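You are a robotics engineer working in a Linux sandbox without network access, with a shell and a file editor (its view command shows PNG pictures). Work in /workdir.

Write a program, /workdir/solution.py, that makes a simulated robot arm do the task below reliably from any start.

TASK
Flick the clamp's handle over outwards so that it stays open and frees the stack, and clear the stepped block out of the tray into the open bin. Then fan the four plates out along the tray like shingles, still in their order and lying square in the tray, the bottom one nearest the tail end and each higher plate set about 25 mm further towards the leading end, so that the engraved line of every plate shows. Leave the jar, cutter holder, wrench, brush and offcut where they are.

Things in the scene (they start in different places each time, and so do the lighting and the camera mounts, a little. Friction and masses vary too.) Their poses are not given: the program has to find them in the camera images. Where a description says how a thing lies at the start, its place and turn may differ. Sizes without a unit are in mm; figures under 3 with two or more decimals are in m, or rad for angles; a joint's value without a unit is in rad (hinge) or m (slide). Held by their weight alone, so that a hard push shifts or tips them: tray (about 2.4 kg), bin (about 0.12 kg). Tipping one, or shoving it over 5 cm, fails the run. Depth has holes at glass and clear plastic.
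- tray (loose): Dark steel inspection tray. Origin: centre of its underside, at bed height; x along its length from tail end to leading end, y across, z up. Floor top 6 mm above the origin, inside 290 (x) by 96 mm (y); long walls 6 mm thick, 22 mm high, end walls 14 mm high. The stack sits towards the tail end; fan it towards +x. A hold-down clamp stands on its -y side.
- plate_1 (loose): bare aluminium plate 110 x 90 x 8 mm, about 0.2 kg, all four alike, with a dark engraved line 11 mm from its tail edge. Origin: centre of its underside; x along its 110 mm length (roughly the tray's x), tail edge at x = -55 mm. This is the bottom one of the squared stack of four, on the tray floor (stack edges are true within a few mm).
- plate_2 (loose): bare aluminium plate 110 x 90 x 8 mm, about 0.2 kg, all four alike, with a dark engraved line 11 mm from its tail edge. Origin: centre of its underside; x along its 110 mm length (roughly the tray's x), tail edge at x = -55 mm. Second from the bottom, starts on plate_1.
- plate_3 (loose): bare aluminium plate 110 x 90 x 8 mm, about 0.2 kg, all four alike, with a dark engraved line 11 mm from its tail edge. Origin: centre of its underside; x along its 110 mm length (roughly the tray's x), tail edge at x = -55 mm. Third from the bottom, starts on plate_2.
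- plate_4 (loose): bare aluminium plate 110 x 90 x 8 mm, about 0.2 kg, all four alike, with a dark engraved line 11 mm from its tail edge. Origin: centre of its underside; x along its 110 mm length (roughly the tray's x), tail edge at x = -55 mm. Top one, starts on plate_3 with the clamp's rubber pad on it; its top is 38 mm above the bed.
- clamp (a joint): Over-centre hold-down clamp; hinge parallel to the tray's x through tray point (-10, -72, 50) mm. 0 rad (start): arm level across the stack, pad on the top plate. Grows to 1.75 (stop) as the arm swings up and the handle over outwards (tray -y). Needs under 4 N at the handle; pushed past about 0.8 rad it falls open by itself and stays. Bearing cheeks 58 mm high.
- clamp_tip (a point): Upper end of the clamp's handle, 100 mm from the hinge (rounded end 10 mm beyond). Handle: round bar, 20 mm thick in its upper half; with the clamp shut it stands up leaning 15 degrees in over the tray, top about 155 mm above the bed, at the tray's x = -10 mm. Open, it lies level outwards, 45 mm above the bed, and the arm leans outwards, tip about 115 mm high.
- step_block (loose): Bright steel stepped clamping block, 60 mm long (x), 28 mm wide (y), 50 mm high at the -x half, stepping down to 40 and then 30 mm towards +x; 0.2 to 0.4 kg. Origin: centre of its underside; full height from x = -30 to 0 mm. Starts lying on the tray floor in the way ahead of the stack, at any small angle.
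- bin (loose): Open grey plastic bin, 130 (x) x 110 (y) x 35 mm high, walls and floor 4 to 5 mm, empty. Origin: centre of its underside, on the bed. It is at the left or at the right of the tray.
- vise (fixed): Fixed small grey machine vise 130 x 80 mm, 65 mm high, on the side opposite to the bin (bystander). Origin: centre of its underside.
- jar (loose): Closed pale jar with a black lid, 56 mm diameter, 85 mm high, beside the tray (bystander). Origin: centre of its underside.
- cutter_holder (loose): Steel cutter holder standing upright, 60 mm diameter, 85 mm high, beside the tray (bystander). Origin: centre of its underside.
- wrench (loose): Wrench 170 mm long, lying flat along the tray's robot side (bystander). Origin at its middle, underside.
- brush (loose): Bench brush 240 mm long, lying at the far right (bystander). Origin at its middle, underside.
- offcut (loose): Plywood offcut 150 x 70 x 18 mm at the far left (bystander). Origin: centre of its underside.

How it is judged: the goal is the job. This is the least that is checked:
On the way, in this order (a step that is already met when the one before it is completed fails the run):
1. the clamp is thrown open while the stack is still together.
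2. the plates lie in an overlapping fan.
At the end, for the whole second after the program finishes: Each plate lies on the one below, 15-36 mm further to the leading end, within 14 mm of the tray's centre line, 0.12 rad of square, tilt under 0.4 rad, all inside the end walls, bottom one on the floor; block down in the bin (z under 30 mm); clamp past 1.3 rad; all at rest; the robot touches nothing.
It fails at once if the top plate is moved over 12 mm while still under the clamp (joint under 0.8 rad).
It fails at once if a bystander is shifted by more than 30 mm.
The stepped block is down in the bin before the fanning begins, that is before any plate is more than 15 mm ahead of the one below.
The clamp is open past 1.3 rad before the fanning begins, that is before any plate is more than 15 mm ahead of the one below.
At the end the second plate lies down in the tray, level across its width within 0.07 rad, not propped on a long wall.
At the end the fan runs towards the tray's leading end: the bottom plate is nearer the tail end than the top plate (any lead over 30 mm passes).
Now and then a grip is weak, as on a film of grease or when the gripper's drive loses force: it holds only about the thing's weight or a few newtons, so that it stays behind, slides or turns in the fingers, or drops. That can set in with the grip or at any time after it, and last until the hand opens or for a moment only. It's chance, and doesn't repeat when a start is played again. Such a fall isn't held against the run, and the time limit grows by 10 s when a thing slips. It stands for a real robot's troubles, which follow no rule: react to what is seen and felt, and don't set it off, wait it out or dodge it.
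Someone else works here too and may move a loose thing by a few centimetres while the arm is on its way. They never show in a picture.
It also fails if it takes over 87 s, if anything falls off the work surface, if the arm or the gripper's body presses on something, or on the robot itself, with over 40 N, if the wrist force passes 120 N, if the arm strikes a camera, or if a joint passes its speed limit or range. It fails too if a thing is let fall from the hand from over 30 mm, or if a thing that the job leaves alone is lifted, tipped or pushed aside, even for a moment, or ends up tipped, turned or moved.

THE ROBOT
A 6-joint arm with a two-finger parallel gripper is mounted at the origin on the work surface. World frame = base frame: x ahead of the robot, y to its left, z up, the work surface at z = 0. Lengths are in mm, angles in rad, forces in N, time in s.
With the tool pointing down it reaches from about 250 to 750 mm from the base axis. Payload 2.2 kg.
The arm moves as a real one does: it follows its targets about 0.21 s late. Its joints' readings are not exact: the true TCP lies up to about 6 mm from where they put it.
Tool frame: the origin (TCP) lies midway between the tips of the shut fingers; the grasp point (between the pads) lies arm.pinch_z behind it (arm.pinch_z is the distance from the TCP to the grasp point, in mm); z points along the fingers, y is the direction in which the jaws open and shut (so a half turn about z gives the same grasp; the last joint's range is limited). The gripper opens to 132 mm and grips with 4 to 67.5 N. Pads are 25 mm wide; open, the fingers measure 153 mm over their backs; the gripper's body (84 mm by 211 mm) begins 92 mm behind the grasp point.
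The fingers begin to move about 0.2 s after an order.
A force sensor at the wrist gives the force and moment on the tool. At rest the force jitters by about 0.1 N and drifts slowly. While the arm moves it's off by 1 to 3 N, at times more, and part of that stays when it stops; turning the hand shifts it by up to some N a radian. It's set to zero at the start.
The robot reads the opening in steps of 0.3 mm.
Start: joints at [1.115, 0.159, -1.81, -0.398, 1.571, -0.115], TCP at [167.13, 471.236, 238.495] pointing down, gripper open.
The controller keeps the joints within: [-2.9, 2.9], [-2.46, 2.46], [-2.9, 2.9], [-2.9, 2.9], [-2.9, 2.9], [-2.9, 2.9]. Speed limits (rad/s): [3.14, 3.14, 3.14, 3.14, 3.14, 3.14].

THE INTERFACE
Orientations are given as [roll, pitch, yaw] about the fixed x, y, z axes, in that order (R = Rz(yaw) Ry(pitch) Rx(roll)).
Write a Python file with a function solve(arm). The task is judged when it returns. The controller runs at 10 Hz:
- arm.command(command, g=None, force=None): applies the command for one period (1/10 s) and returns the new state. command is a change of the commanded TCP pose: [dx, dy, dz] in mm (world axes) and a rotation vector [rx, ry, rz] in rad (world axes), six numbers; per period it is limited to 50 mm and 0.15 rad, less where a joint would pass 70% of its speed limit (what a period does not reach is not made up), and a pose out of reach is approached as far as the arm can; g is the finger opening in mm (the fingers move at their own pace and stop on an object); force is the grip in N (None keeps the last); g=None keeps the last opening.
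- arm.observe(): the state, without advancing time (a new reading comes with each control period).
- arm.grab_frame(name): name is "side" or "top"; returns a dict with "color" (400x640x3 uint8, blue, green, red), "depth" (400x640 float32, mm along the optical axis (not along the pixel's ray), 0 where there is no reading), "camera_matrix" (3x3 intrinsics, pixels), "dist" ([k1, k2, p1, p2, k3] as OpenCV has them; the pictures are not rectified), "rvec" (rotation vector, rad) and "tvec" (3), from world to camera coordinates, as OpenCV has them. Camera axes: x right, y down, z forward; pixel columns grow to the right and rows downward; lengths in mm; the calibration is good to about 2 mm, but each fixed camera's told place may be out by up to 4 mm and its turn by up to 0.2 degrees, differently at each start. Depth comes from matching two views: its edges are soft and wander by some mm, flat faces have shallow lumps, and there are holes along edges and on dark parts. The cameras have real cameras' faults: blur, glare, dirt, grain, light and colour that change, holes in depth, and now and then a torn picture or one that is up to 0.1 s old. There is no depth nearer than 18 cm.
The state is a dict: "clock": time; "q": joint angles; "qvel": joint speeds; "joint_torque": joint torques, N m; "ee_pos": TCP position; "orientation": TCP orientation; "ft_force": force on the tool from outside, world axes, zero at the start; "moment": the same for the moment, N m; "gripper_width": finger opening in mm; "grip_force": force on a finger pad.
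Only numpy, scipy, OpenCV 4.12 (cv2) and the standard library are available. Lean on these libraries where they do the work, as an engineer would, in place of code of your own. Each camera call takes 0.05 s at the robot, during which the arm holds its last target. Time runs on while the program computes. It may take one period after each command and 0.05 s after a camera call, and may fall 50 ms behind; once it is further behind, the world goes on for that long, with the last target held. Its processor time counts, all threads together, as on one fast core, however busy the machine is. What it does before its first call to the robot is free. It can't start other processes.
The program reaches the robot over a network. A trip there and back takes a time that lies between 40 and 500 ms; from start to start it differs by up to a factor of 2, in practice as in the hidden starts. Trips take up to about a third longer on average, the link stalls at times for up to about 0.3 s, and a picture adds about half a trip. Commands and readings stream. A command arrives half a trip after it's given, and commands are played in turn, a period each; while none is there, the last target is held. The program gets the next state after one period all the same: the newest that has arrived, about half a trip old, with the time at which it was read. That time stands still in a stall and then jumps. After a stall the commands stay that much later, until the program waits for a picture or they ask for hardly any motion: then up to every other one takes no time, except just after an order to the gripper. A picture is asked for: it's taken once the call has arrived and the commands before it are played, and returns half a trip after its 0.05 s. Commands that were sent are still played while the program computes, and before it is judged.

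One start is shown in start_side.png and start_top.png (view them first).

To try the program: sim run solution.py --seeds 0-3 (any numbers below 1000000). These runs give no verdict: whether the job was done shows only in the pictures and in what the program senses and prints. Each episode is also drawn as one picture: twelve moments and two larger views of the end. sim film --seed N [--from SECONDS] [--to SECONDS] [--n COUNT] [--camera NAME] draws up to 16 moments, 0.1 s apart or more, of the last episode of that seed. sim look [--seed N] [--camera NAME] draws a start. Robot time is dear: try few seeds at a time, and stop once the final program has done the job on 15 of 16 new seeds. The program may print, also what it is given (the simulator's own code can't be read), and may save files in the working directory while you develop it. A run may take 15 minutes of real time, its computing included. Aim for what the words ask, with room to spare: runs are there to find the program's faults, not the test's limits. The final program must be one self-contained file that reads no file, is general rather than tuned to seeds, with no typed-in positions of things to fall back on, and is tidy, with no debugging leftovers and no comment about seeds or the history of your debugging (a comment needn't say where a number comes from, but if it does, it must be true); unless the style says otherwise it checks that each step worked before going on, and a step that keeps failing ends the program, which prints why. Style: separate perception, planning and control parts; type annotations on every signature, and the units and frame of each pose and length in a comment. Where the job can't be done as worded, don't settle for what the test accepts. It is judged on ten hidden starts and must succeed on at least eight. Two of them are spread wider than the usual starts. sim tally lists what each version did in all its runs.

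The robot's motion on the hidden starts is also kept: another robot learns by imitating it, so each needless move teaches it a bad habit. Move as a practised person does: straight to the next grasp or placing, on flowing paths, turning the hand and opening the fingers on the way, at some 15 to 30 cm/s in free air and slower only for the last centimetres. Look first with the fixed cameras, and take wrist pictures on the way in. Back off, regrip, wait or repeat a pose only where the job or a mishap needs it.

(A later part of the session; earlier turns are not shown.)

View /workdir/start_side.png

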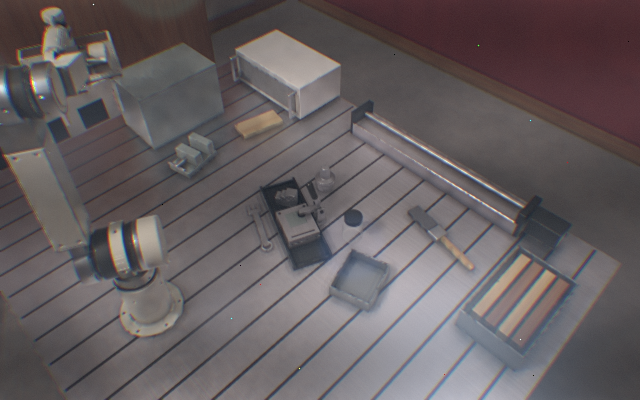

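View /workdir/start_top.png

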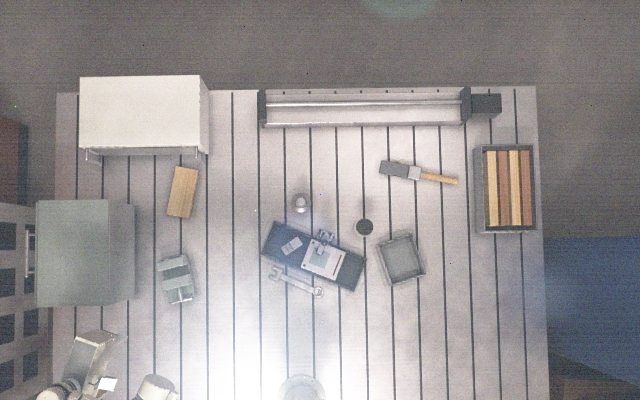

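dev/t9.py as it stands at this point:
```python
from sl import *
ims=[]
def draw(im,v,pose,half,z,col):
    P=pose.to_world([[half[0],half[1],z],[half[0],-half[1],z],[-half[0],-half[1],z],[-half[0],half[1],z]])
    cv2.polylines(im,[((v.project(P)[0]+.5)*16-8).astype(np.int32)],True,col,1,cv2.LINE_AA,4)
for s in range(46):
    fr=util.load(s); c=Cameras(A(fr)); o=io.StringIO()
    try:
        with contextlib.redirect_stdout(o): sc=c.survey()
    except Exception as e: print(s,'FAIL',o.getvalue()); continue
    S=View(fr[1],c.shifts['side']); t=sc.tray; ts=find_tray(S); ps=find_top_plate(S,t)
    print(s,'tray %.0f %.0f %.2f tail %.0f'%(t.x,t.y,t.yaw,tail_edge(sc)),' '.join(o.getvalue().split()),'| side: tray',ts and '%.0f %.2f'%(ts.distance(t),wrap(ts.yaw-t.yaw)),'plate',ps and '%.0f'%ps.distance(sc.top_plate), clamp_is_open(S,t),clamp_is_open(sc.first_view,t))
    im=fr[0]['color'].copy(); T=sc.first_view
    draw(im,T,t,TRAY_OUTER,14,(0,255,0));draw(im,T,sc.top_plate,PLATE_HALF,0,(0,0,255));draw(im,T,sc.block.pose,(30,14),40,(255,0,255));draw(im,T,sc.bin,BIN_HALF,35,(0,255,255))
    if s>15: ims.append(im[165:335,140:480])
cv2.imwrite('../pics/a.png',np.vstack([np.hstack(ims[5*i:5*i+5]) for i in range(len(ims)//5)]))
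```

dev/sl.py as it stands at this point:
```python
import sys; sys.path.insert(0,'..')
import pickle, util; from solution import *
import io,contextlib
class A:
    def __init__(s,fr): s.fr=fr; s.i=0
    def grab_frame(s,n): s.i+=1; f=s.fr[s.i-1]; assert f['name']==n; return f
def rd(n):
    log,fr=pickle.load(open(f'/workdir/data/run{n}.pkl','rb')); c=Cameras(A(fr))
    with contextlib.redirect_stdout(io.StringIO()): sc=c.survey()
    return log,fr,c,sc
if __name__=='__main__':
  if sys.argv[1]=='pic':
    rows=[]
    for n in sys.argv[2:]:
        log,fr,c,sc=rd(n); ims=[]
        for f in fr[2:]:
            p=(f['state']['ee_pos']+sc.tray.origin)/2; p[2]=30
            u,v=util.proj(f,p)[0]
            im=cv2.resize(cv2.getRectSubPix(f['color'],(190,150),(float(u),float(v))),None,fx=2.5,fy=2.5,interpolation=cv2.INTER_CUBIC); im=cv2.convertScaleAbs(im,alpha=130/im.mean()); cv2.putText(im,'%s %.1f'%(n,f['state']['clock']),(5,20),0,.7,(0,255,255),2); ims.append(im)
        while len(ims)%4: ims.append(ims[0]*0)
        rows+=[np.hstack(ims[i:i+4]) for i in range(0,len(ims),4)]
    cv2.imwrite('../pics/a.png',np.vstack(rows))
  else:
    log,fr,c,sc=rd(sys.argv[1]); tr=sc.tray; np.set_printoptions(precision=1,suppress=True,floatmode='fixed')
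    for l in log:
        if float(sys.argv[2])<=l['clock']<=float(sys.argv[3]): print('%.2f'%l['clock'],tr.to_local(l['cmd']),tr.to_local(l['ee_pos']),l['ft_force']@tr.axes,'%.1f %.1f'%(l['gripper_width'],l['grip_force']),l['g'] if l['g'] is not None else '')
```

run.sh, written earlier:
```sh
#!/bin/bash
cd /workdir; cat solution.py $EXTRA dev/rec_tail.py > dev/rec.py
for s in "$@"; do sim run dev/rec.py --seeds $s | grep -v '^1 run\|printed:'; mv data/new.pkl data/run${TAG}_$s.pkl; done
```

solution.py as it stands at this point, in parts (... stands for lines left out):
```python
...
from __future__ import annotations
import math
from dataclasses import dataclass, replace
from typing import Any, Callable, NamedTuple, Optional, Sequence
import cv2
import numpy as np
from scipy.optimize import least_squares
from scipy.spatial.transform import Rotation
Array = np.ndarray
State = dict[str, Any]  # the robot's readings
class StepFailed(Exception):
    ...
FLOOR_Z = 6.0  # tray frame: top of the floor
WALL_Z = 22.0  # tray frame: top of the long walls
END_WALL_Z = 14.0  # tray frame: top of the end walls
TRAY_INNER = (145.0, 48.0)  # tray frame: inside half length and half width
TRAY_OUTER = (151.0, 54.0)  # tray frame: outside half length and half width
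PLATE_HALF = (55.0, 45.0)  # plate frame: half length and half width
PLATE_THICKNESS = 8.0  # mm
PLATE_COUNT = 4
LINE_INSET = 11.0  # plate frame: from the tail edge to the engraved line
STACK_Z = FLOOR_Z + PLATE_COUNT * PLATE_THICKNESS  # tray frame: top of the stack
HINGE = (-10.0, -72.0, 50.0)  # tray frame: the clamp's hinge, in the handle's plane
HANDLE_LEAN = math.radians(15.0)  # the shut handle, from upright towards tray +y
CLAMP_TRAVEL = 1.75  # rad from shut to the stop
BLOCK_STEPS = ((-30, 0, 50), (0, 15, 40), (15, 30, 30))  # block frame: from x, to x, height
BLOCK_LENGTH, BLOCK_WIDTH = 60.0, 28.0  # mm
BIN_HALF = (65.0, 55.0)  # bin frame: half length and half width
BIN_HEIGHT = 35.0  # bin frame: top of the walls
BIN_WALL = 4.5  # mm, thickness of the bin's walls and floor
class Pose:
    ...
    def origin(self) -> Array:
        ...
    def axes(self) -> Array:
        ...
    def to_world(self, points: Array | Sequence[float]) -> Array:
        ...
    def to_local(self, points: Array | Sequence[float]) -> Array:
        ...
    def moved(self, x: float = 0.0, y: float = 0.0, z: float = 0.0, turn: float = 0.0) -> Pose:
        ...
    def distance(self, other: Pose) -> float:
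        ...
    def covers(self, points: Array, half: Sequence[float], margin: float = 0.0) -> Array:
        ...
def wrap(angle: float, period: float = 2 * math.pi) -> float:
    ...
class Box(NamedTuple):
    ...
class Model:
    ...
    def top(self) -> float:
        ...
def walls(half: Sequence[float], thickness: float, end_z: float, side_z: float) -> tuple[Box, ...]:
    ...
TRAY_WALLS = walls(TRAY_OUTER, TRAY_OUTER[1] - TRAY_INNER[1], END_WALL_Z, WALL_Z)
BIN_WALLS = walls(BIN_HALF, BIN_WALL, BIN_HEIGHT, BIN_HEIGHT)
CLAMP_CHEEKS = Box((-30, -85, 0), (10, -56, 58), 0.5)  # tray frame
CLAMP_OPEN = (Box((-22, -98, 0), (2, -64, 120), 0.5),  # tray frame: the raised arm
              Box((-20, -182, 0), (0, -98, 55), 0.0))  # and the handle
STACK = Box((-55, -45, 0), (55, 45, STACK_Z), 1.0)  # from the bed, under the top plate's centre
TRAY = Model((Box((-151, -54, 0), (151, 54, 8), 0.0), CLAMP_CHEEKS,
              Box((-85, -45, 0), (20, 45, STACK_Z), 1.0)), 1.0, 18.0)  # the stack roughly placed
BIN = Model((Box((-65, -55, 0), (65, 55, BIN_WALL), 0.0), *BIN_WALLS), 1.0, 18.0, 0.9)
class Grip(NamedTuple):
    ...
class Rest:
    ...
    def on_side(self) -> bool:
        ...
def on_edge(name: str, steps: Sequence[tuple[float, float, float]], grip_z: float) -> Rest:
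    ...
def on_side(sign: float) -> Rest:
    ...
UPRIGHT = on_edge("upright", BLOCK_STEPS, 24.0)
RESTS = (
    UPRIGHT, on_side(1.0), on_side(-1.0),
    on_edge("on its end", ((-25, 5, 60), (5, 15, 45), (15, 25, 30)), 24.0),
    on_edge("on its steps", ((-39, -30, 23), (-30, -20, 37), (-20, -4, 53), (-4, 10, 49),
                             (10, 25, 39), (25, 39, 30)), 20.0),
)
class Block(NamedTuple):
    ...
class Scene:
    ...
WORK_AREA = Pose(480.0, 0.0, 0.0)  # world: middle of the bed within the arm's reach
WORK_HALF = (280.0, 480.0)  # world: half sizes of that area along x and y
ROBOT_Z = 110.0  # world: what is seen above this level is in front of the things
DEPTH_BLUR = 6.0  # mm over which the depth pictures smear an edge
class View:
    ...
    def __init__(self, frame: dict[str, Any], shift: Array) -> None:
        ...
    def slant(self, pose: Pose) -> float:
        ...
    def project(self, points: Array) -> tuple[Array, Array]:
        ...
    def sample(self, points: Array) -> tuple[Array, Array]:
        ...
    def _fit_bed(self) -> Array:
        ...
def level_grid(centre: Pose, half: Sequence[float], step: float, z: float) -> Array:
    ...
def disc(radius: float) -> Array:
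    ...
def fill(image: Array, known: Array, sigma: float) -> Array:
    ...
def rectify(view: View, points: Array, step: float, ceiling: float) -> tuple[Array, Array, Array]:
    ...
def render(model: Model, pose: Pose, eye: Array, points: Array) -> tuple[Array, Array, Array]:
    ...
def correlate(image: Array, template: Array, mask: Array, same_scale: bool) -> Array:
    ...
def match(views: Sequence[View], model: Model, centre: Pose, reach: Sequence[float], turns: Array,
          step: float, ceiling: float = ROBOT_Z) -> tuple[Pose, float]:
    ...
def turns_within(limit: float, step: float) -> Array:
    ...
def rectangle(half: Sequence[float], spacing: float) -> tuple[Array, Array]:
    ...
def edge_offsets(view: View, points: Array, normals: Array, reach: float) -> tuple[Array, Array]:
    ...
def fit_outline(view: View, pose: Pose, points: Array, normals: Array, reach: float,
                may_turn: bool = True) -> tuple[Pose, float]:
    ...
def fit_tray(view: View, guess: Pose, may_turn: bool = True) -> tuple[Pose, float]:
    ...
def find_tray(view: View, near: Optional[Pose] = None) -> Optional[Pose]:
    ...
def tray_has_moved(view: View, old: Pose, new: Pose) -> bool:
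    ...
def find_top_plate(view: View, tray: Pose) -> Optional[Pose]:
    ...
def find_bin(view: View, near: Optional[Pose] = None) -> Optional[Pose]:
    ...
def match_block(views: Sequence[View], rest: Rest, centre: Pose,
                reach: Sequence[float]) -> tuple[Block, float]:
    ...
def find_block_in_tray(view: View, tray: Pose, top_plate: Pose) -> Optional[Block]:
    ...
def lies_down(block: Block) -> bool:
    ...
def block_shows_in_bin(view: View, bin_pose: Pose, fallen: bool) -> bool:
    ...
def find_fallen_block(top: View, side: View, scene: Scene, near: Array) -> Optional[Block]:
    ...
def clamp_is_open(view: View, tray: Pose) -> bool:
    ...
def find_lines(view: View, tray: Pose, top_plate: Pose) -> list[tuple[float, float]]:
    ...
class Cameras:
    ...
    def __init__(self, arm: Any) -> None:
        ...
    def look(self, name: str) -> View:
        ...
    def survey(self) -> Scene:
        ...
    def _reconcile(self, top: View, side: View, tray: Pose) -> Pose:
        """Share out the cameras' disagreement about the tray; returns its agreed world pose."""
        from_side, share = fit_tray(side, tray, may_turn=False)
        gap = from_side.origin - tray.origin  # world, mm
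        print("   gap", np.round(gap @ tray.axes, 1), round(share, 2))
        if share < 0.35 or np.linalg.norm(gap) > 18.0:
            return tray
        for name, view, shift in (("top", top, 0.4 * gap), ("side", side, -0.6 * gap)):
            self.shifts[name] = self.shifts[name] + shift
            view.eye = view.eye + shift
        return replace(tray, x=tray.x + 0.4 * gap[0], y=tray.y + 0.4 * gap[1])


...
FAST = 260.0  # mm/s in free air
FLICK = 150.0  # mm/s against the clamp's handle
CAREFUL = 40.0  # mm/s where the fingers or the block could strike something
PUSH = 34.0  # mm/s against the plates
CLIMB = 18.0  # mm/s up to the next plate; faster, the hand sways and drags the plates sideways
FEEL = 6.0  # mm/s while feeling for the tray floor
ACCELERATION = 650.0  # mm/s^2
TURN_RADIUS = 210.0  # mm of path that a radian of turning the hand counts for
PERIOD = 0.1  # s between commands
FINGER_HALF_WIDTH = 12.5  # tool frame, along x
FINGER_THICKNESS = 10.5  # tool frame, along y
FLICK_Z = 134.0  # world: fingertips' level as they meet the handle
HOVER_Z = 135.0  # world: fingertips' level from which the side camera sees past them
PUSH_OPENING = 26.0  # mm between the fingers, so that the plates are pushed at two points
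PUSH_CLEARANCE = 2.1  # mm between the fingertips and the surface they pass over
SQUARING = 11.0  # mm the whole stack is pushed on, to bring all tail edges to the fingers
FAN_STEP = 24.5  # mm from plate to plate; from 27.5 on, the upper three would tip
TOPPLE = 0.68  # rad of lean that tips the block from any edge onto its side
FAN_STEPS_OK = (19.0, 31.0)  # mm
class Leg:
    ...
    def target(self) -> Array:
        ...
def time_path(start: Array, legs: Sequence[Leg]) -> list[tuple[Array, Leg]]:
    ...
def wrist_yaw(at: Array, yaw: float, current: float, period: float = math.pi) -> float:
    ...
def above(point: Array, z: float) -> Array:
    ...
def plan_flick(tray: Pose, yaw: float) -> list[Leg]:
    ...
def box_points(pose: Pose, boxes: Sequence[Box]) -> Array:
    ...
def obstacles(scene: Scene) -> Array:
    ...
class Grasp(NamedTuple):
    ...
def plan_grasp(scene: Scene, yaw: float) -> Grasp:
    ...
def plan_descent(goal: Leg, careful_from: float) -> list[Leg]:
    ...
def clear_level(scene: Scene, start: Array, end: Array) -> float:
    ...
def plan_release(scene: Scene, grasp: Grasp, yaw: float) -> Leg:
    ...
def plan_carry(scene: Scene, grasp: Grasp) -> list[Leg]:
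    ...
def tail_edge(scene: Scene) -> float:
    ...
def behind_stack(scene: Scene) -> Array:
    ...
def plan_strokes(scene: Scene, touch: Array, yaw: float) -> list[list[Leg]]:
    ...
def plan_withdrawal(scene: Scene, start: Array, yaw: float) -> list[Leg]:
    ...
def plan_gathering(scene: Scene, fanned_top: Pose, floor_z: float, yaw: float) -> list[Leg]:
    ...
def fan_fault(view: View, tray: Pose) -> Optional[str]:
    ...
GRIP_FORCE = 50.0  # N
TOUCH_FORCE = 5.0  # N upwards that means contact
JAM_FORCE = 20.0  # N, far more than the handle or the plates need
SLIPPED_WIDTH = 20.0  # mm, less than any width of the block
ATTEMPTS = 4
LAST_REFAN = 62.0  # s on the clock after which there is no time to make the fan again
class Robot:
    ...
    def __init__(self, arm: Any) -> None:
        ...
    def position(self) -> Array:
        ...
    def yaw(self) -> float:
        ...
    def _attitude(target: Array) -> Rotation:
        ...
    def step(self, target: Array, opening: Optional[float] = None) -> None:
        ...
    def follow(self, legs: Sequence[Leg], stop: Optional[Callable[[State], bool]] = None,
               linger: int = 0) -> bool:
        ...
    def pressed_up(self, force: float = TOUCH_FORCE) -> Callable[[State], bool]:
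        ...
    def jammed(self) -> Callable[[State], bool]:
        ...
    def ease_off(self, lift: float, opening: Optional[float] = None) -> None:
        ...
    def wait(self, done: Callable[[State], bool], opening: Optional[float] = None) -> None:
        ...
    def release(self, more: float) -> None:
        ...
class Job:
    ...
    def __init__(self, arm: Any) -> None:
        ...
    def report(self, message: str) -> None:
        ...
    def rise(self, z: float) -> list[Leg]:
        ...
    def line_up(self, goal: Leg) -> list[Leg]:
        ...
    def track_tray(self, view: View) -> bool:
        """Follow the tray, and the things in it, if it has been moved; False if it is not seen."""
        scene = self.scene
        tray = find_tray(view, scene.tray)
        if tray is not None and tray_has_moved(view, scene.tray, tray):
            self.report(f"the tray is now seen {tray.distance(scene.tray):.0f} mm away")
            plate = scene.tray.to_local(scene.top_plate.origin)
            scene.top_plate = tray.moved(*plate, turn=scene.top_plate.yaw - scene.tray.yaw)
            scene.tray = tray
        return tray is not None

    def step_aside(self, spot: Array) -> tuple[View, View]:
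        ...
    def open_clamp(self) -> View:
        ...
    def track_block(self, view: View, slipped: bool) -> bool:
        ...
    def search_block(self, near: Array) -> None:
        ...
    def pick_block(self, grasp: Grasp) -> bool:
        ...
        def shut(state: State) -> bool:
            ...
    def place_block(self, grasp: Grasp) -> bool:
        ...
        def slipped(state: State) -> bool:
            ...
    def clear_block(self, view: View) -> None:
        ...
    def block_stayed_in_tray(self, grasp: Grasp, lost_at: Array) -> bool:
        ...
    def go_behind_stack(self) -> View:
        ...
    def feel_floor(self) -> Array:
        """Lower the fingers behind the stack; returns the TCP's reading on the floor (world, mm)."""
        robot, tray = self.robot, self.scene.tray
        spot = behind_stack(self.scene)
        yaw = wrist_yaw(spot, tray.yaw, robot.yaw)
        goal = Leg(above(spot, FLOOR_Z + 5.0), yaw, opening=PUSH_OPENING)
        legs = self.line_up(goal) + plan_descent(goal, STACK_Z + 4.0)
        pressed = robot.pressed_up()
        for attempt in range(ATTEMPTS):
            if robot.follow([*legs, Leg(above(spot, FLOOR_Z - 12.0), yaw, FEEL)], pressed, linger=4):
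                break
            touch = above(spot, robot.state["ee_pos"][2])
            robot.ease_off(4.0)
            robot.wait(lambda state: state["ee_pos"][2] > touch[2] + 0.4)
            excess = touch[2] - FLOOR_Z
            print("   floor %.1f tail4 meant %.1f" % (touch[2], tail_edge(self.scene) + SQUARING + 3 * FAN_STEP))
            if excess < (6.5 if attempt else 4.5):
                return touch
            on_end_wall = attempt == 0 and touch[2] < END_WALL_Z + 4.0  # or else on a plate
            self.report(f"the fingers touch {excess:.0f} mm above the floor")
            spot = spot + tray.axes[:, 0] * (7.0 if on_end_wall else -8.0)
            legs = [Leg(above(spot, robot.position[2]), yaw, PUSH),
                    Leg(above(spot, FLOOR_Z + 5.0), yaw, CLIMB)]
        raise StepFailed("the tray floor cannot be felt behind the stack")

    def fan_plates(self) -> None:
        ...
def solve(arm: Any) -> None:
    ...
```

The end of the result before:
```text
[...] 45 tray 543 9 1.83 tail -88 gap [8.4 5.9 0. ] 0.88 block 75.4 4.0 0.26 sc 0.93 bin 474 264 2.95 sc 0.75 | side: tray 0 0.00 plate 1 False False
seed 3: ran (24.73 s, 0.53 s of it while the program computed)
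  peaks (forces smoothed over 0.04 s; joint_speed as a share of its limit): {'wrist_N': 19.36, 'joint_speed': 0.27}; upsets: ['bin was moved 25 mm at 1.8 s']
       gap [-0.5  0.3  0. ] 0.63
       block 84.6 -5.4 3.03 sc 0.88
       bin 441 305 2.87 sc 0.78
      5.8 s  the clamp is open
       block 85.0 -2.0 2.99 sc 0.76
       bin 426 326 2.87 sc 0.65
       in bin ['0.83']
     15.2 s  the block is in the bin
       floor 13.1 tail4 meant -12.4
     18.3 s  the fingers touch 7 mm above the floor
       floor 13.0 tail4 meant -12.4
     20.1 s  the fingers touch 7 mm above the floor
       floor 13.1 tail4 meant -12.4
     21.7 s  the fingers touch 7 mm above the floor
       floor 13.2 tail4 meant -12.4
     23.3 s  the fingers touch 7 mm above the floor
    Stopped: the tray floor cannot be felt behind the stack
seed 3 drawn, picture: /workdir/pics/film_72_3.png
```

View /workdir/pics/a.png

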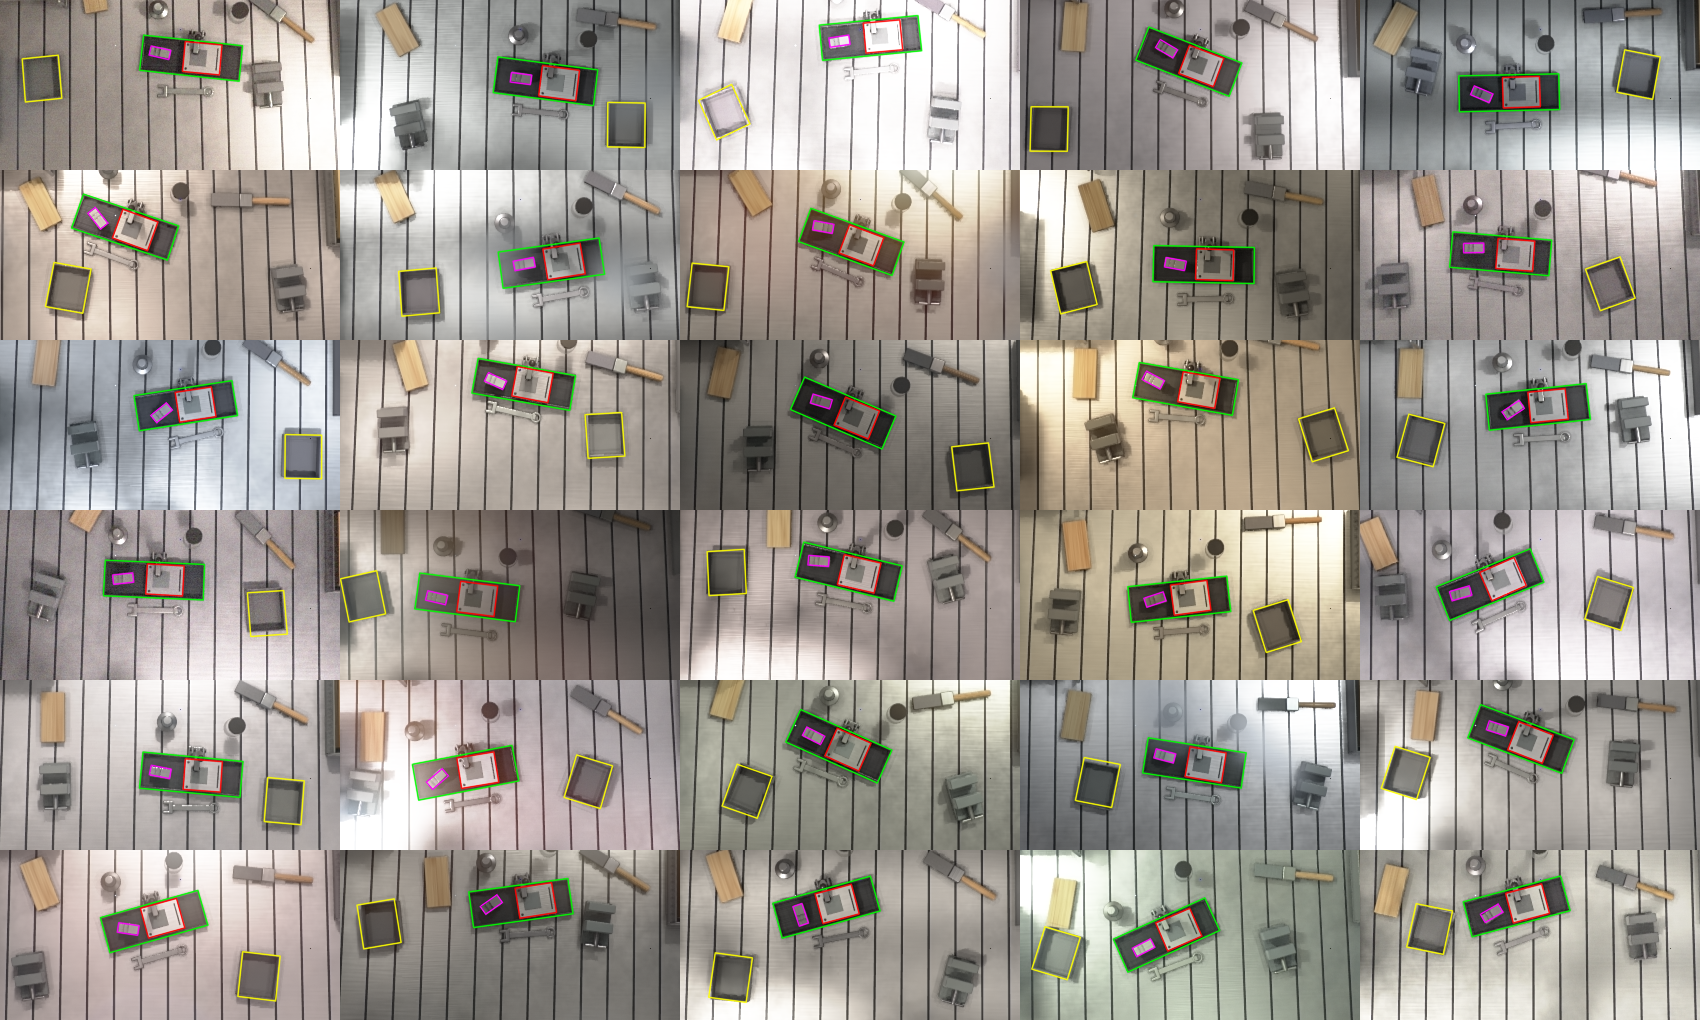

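```bash
cd /workdir; python3 - <<'E'
s=open('solution.py').read()
def rep(a,b):
    global s
    assert s.count(a)==1,a
    s=s.replace(a,b)
rep("        from_side, share = fit_tray(side, tray, may_turn=False)\n","        rough, _ = match([side], TRAY, tray, (18, 18), np.zeros(1), 3.0)\n        from_side, share = fit_tray(side, rough, may_turn=False)\n")
rep("> 18.0:\n            return tray","> 20.0:\n            return tray")
rep("""            on_end_wall = attempt == 0 and touch[2] < END_WALL_Z + 4.0  # or else on a plate
""","")
rep("""            spot = spot + tray.axes[:, 0] * (7.0 if on_end_wall else -8.0)
""","""            if touch[2] > END_WALL_Z + 4.0:  # on an upper plate
                spot = spot - 8.0 * tray.axes[:, 0]
            else:  # on the end wall or, if going on does not help, on the bottom plate
                spot = spot + (8.0 if attempt < 2 else -24.0) * tray.axes[:, 0]
""")
open('solution.py','w').write(s)
E
cd dev; python3 t9.py | awk '{print $1,$8,$9,$10,$11,$12,$13, $(NF-6),$(NF-5),$(NF-4),$(NF-3),$(NF-2)}' | paste - - -;cd ..; EXTRA=dev/refan.py TAG=r dev/run.sh 3;  EXTRA=dev/refan.py TAG=r dev/run.sh 28; cd dev; python3 sl.py pic r_3 r_28
```

View /workdir/pics/a.png

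```text
0 gap [-6.5 6. 0. ] 0.72 side: tray None plate 1	1 gap [-12.3 2.7 0. ] 0.66 tray 0 -0.00 plate 1	2 gap [5.2 2.2 0. ] 0.79 tray 0 0.00 plate 1
3 gap [-0.5 0.3 0. ] 0.63 tray 0 0.00 plate 2	4 gap [0.2 0.5 0. ] 0.48 tray 1 -0.01 plate 2	5 gap [ 1.6 -0.2 0. ] tray 0 0.00 plate 2
6 gap [ 4.7 -2.9 0. ] tray 0 0.00 plate 1	7 gap [4. 2.7 0. ] 0.76 tray 0 0.00 plate 0	8 gap [-4.5 4.2 0. ] 0.79 tray 0 0.00 plate 1
9 gap [4.5 9.6 0. ] 0.84 tray 0 0.00 plate 1	10 gap [ 4.5 -0.5 0. ] tray 0 0.00 plate 4	11 gap [ 4.5 -6.1 0. ] tray 0 -0.01 plate 2
12 gap [0. 8.2 0. ] 0.71 tray 0 0.01 plate 1	13 gap [-2.3 6.6 0. ] 0.9 tray 0 -0.00 plate 2	14 gap [-5.2 1.4 0. ] 0.72 tray 0 -0.00 plate 0
15 gap [-4.6 0.5 0. ] 0.5 tray 2 -0.02 plate 1	16 gap [ 2.6 -3.1 0. ] tray 0 0.01 plate 1	17 gap [-5.1 -4.8 0. ] 0.83 tray 0 -0.00 plate 1
18 gap [ 2.7 -0. 0. ] tray 0 0.00 plate 2	19 gap [-1.5 -0.8 0. ] 0.83 tray 0 0.00 plate 0	20 gap [-0.9 -0.9 0. ] 0.9 tray 0 0.00 plate 0
21 gap [-13.4 5.6 0. ] 0.56 side: tray None plate 1	22 gap [1. 0.7 0. ] 0.8 tray 0 0.00 plate 1	23 gap [-1.9 7.1 0. ] 0.49 tray 0 0.01 plate 1
24 gap [-11.7 -1.8 0. ] 0.91 tray 0 0.00 plate 5	25 gap [ 4. -5.2 0. ] tray 0 -0.00 plate 1	26 gap [-2.2 -4.8 0. ] 0.82 tray 0 0.01 plate 3
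27 gap [0.3 7.4 0. ] 0.83 tray 0 0.01 plate 2	28 gap [-3.5 -3.4 0. ] 0.55 side: tray None plate 2	29 gap [-3.8 2.1 0. ] 0.77 tray 0 -0.00 plate 1
30 gap [-1.5 -2.4 0. ] 0.93 tray 0 0.00 plate 0	31 gap [-4.4 13.7 0. ] 0.92 tray 0 0.00 plate 0	32 gap [-2.9 -4.5 0. ] 0.9 tray 0 -0.00 plate 1
33 gap [-4.8 3.3 0. ] 0.83 tray 0 0.01 plate 1	34 gap [ 1.8 -1.3 0. ] tray 0 -0.00 plate 0	35 gap [-3.9 8.9 0. ] 0.82 tray 0 0.01 plate 2
36 gap [ 3.2 -2.6 0. ] tray 0 0.00 plate 1	37 gap [1.2 2.8 0. ] 0.7 tray 0 -0.00 plate 1	38 gap [ 2.5 -2.7 0. ] tray 0 0.00 plate 4
39 gap [-1.9 10.6 0. ] 0.7 tray 9 0.00 plate 9	40 gap [ 8.4 -10.2 0. ] tray 0 -0.00 plate 0	41 gap [-8.4 -2. 0. ] 0.89 tray 0 0.00 plate 1
42 gap [ 3.9 -3.2 0. ] tray 0 0.00 plate 1	43 gap [-9.5 -4.5 0. ] 0.77 tray 0 -0.00 plate 1	44 gap [-4.4 4. 0. ] 0.53 side: tray None plate 4
45 gap [8.5 5.9 0. ] 0.85 tray 0 0.00 plate 1		
seed 3: ran (50.79 s, 0.88 s of it while the program computed)
  peaks (forces smoothed over 0.04 s; joint_speed as a share of its limit): {'wrist_N': 19.44, 'joint_speed': 0.27}; upsets: ['bin was moved 25 mm at 1.8 s']
       gap [-0.5  0.3  0. ] 0.63
       block 84.6 -5.4 3.03 sc 0.88
       bin 441 305 2.87 sc 0.78
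      5.9 s  the clamp is open
       block 87.0 -4.0 2.88 sc 0.76
       bin 426 326 2.87 sc 0.68
       in bin ['0.84']
     15.2 s  the block is in the bin
       floor 13.1 tail4 meant -12.4
     18.3 s  the fingers touch 7 mm above the floor
       floor 12.9 tail4 meant -12.4
     20.1 s  the fingers touch 7 mm above the floor
       floor 5.3 tail4 meant -12.4
       fan [17.  15.5 15.1] [-0.02 -0.02  0.    0.  ] 0.9 -0.00 tail4 -45.0
       bin 429 321 2.87 sc 0.53
       fan [17.  15.5 15.1] [-0.02 -0.02  0.    0.  ] 0.8 -0.00 tail4 -45.0
     31.7 s  fanning again, as the steps are [17.  15.5 15.1] mm
     38.5 s  the top plate is now seen 3 mm away
       floor 5.3 tail4 meant -33.0
       fan [25.  24.2 23.4] [0. 0. 0. 0.] 1.6 -0.01 tail4 -17.3
     49.0 s  the plates are fanned
seed 3 drawn, picture: /workdir/pics/film_73_3.png
seed 28: ran (48.7 s, 0.92 s of it while the program computed)
  peaks (forces smoothed over 0.04 s; joint_speed as a share of its limit): {'wrist_N': 29.02, 'joint_speed': 0.23}
       gap [-3.5 -3.4  0. ] 0.55
       block 71.7 -4.5 0.11 sc 0.93
       bin 353 -393 0.12 sc 0.84
      5.4 s  the clamp is open
       block 76.7 -4.4 0.11 sc 0.83
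       bin 349 -394 0.12 sc 0.58
       in bin ['0.79']
     14.6 s  the block is in the bin
       floor 13.2 tail4 meant -15.2
     17.4 s  the fingers touch 7 mm above the floor
       floor 5.4 tail4 meant -15.2
       fan [16.2 17.  14.4] [0. 0. 0. 0.] -4.8 0.00 tail4 -44.7
       fan [] [0.] 2.8 -0.08 tail4 -164.7
       bin 353 -393 0.12 sc 0.54
       fan [34.8 19.5 12.4] [ 0.02  0.    0.   -0.02] -3.2 -0.00 tail4 -43.9
       fan [16.2 17.  14.4] [0. 0. 0. 0.] -4.8 -0.00 tail4 -44.7
     29.4 s  fanning again, as the steps are [16.2 17.  14.4] mm
     36.6 s  the top plate is now seen 7 mm away
       floor 5.4 tail4 meant -33.6
       fan [25.  24.4 23.7] [0.02 0.   0.   0.  ] -7.9 -0.00 tail4 -14.4
     46.9 s  the plates are fanned
seed 28 drawn, picture: /workdir/pics/film_74_28.png
```

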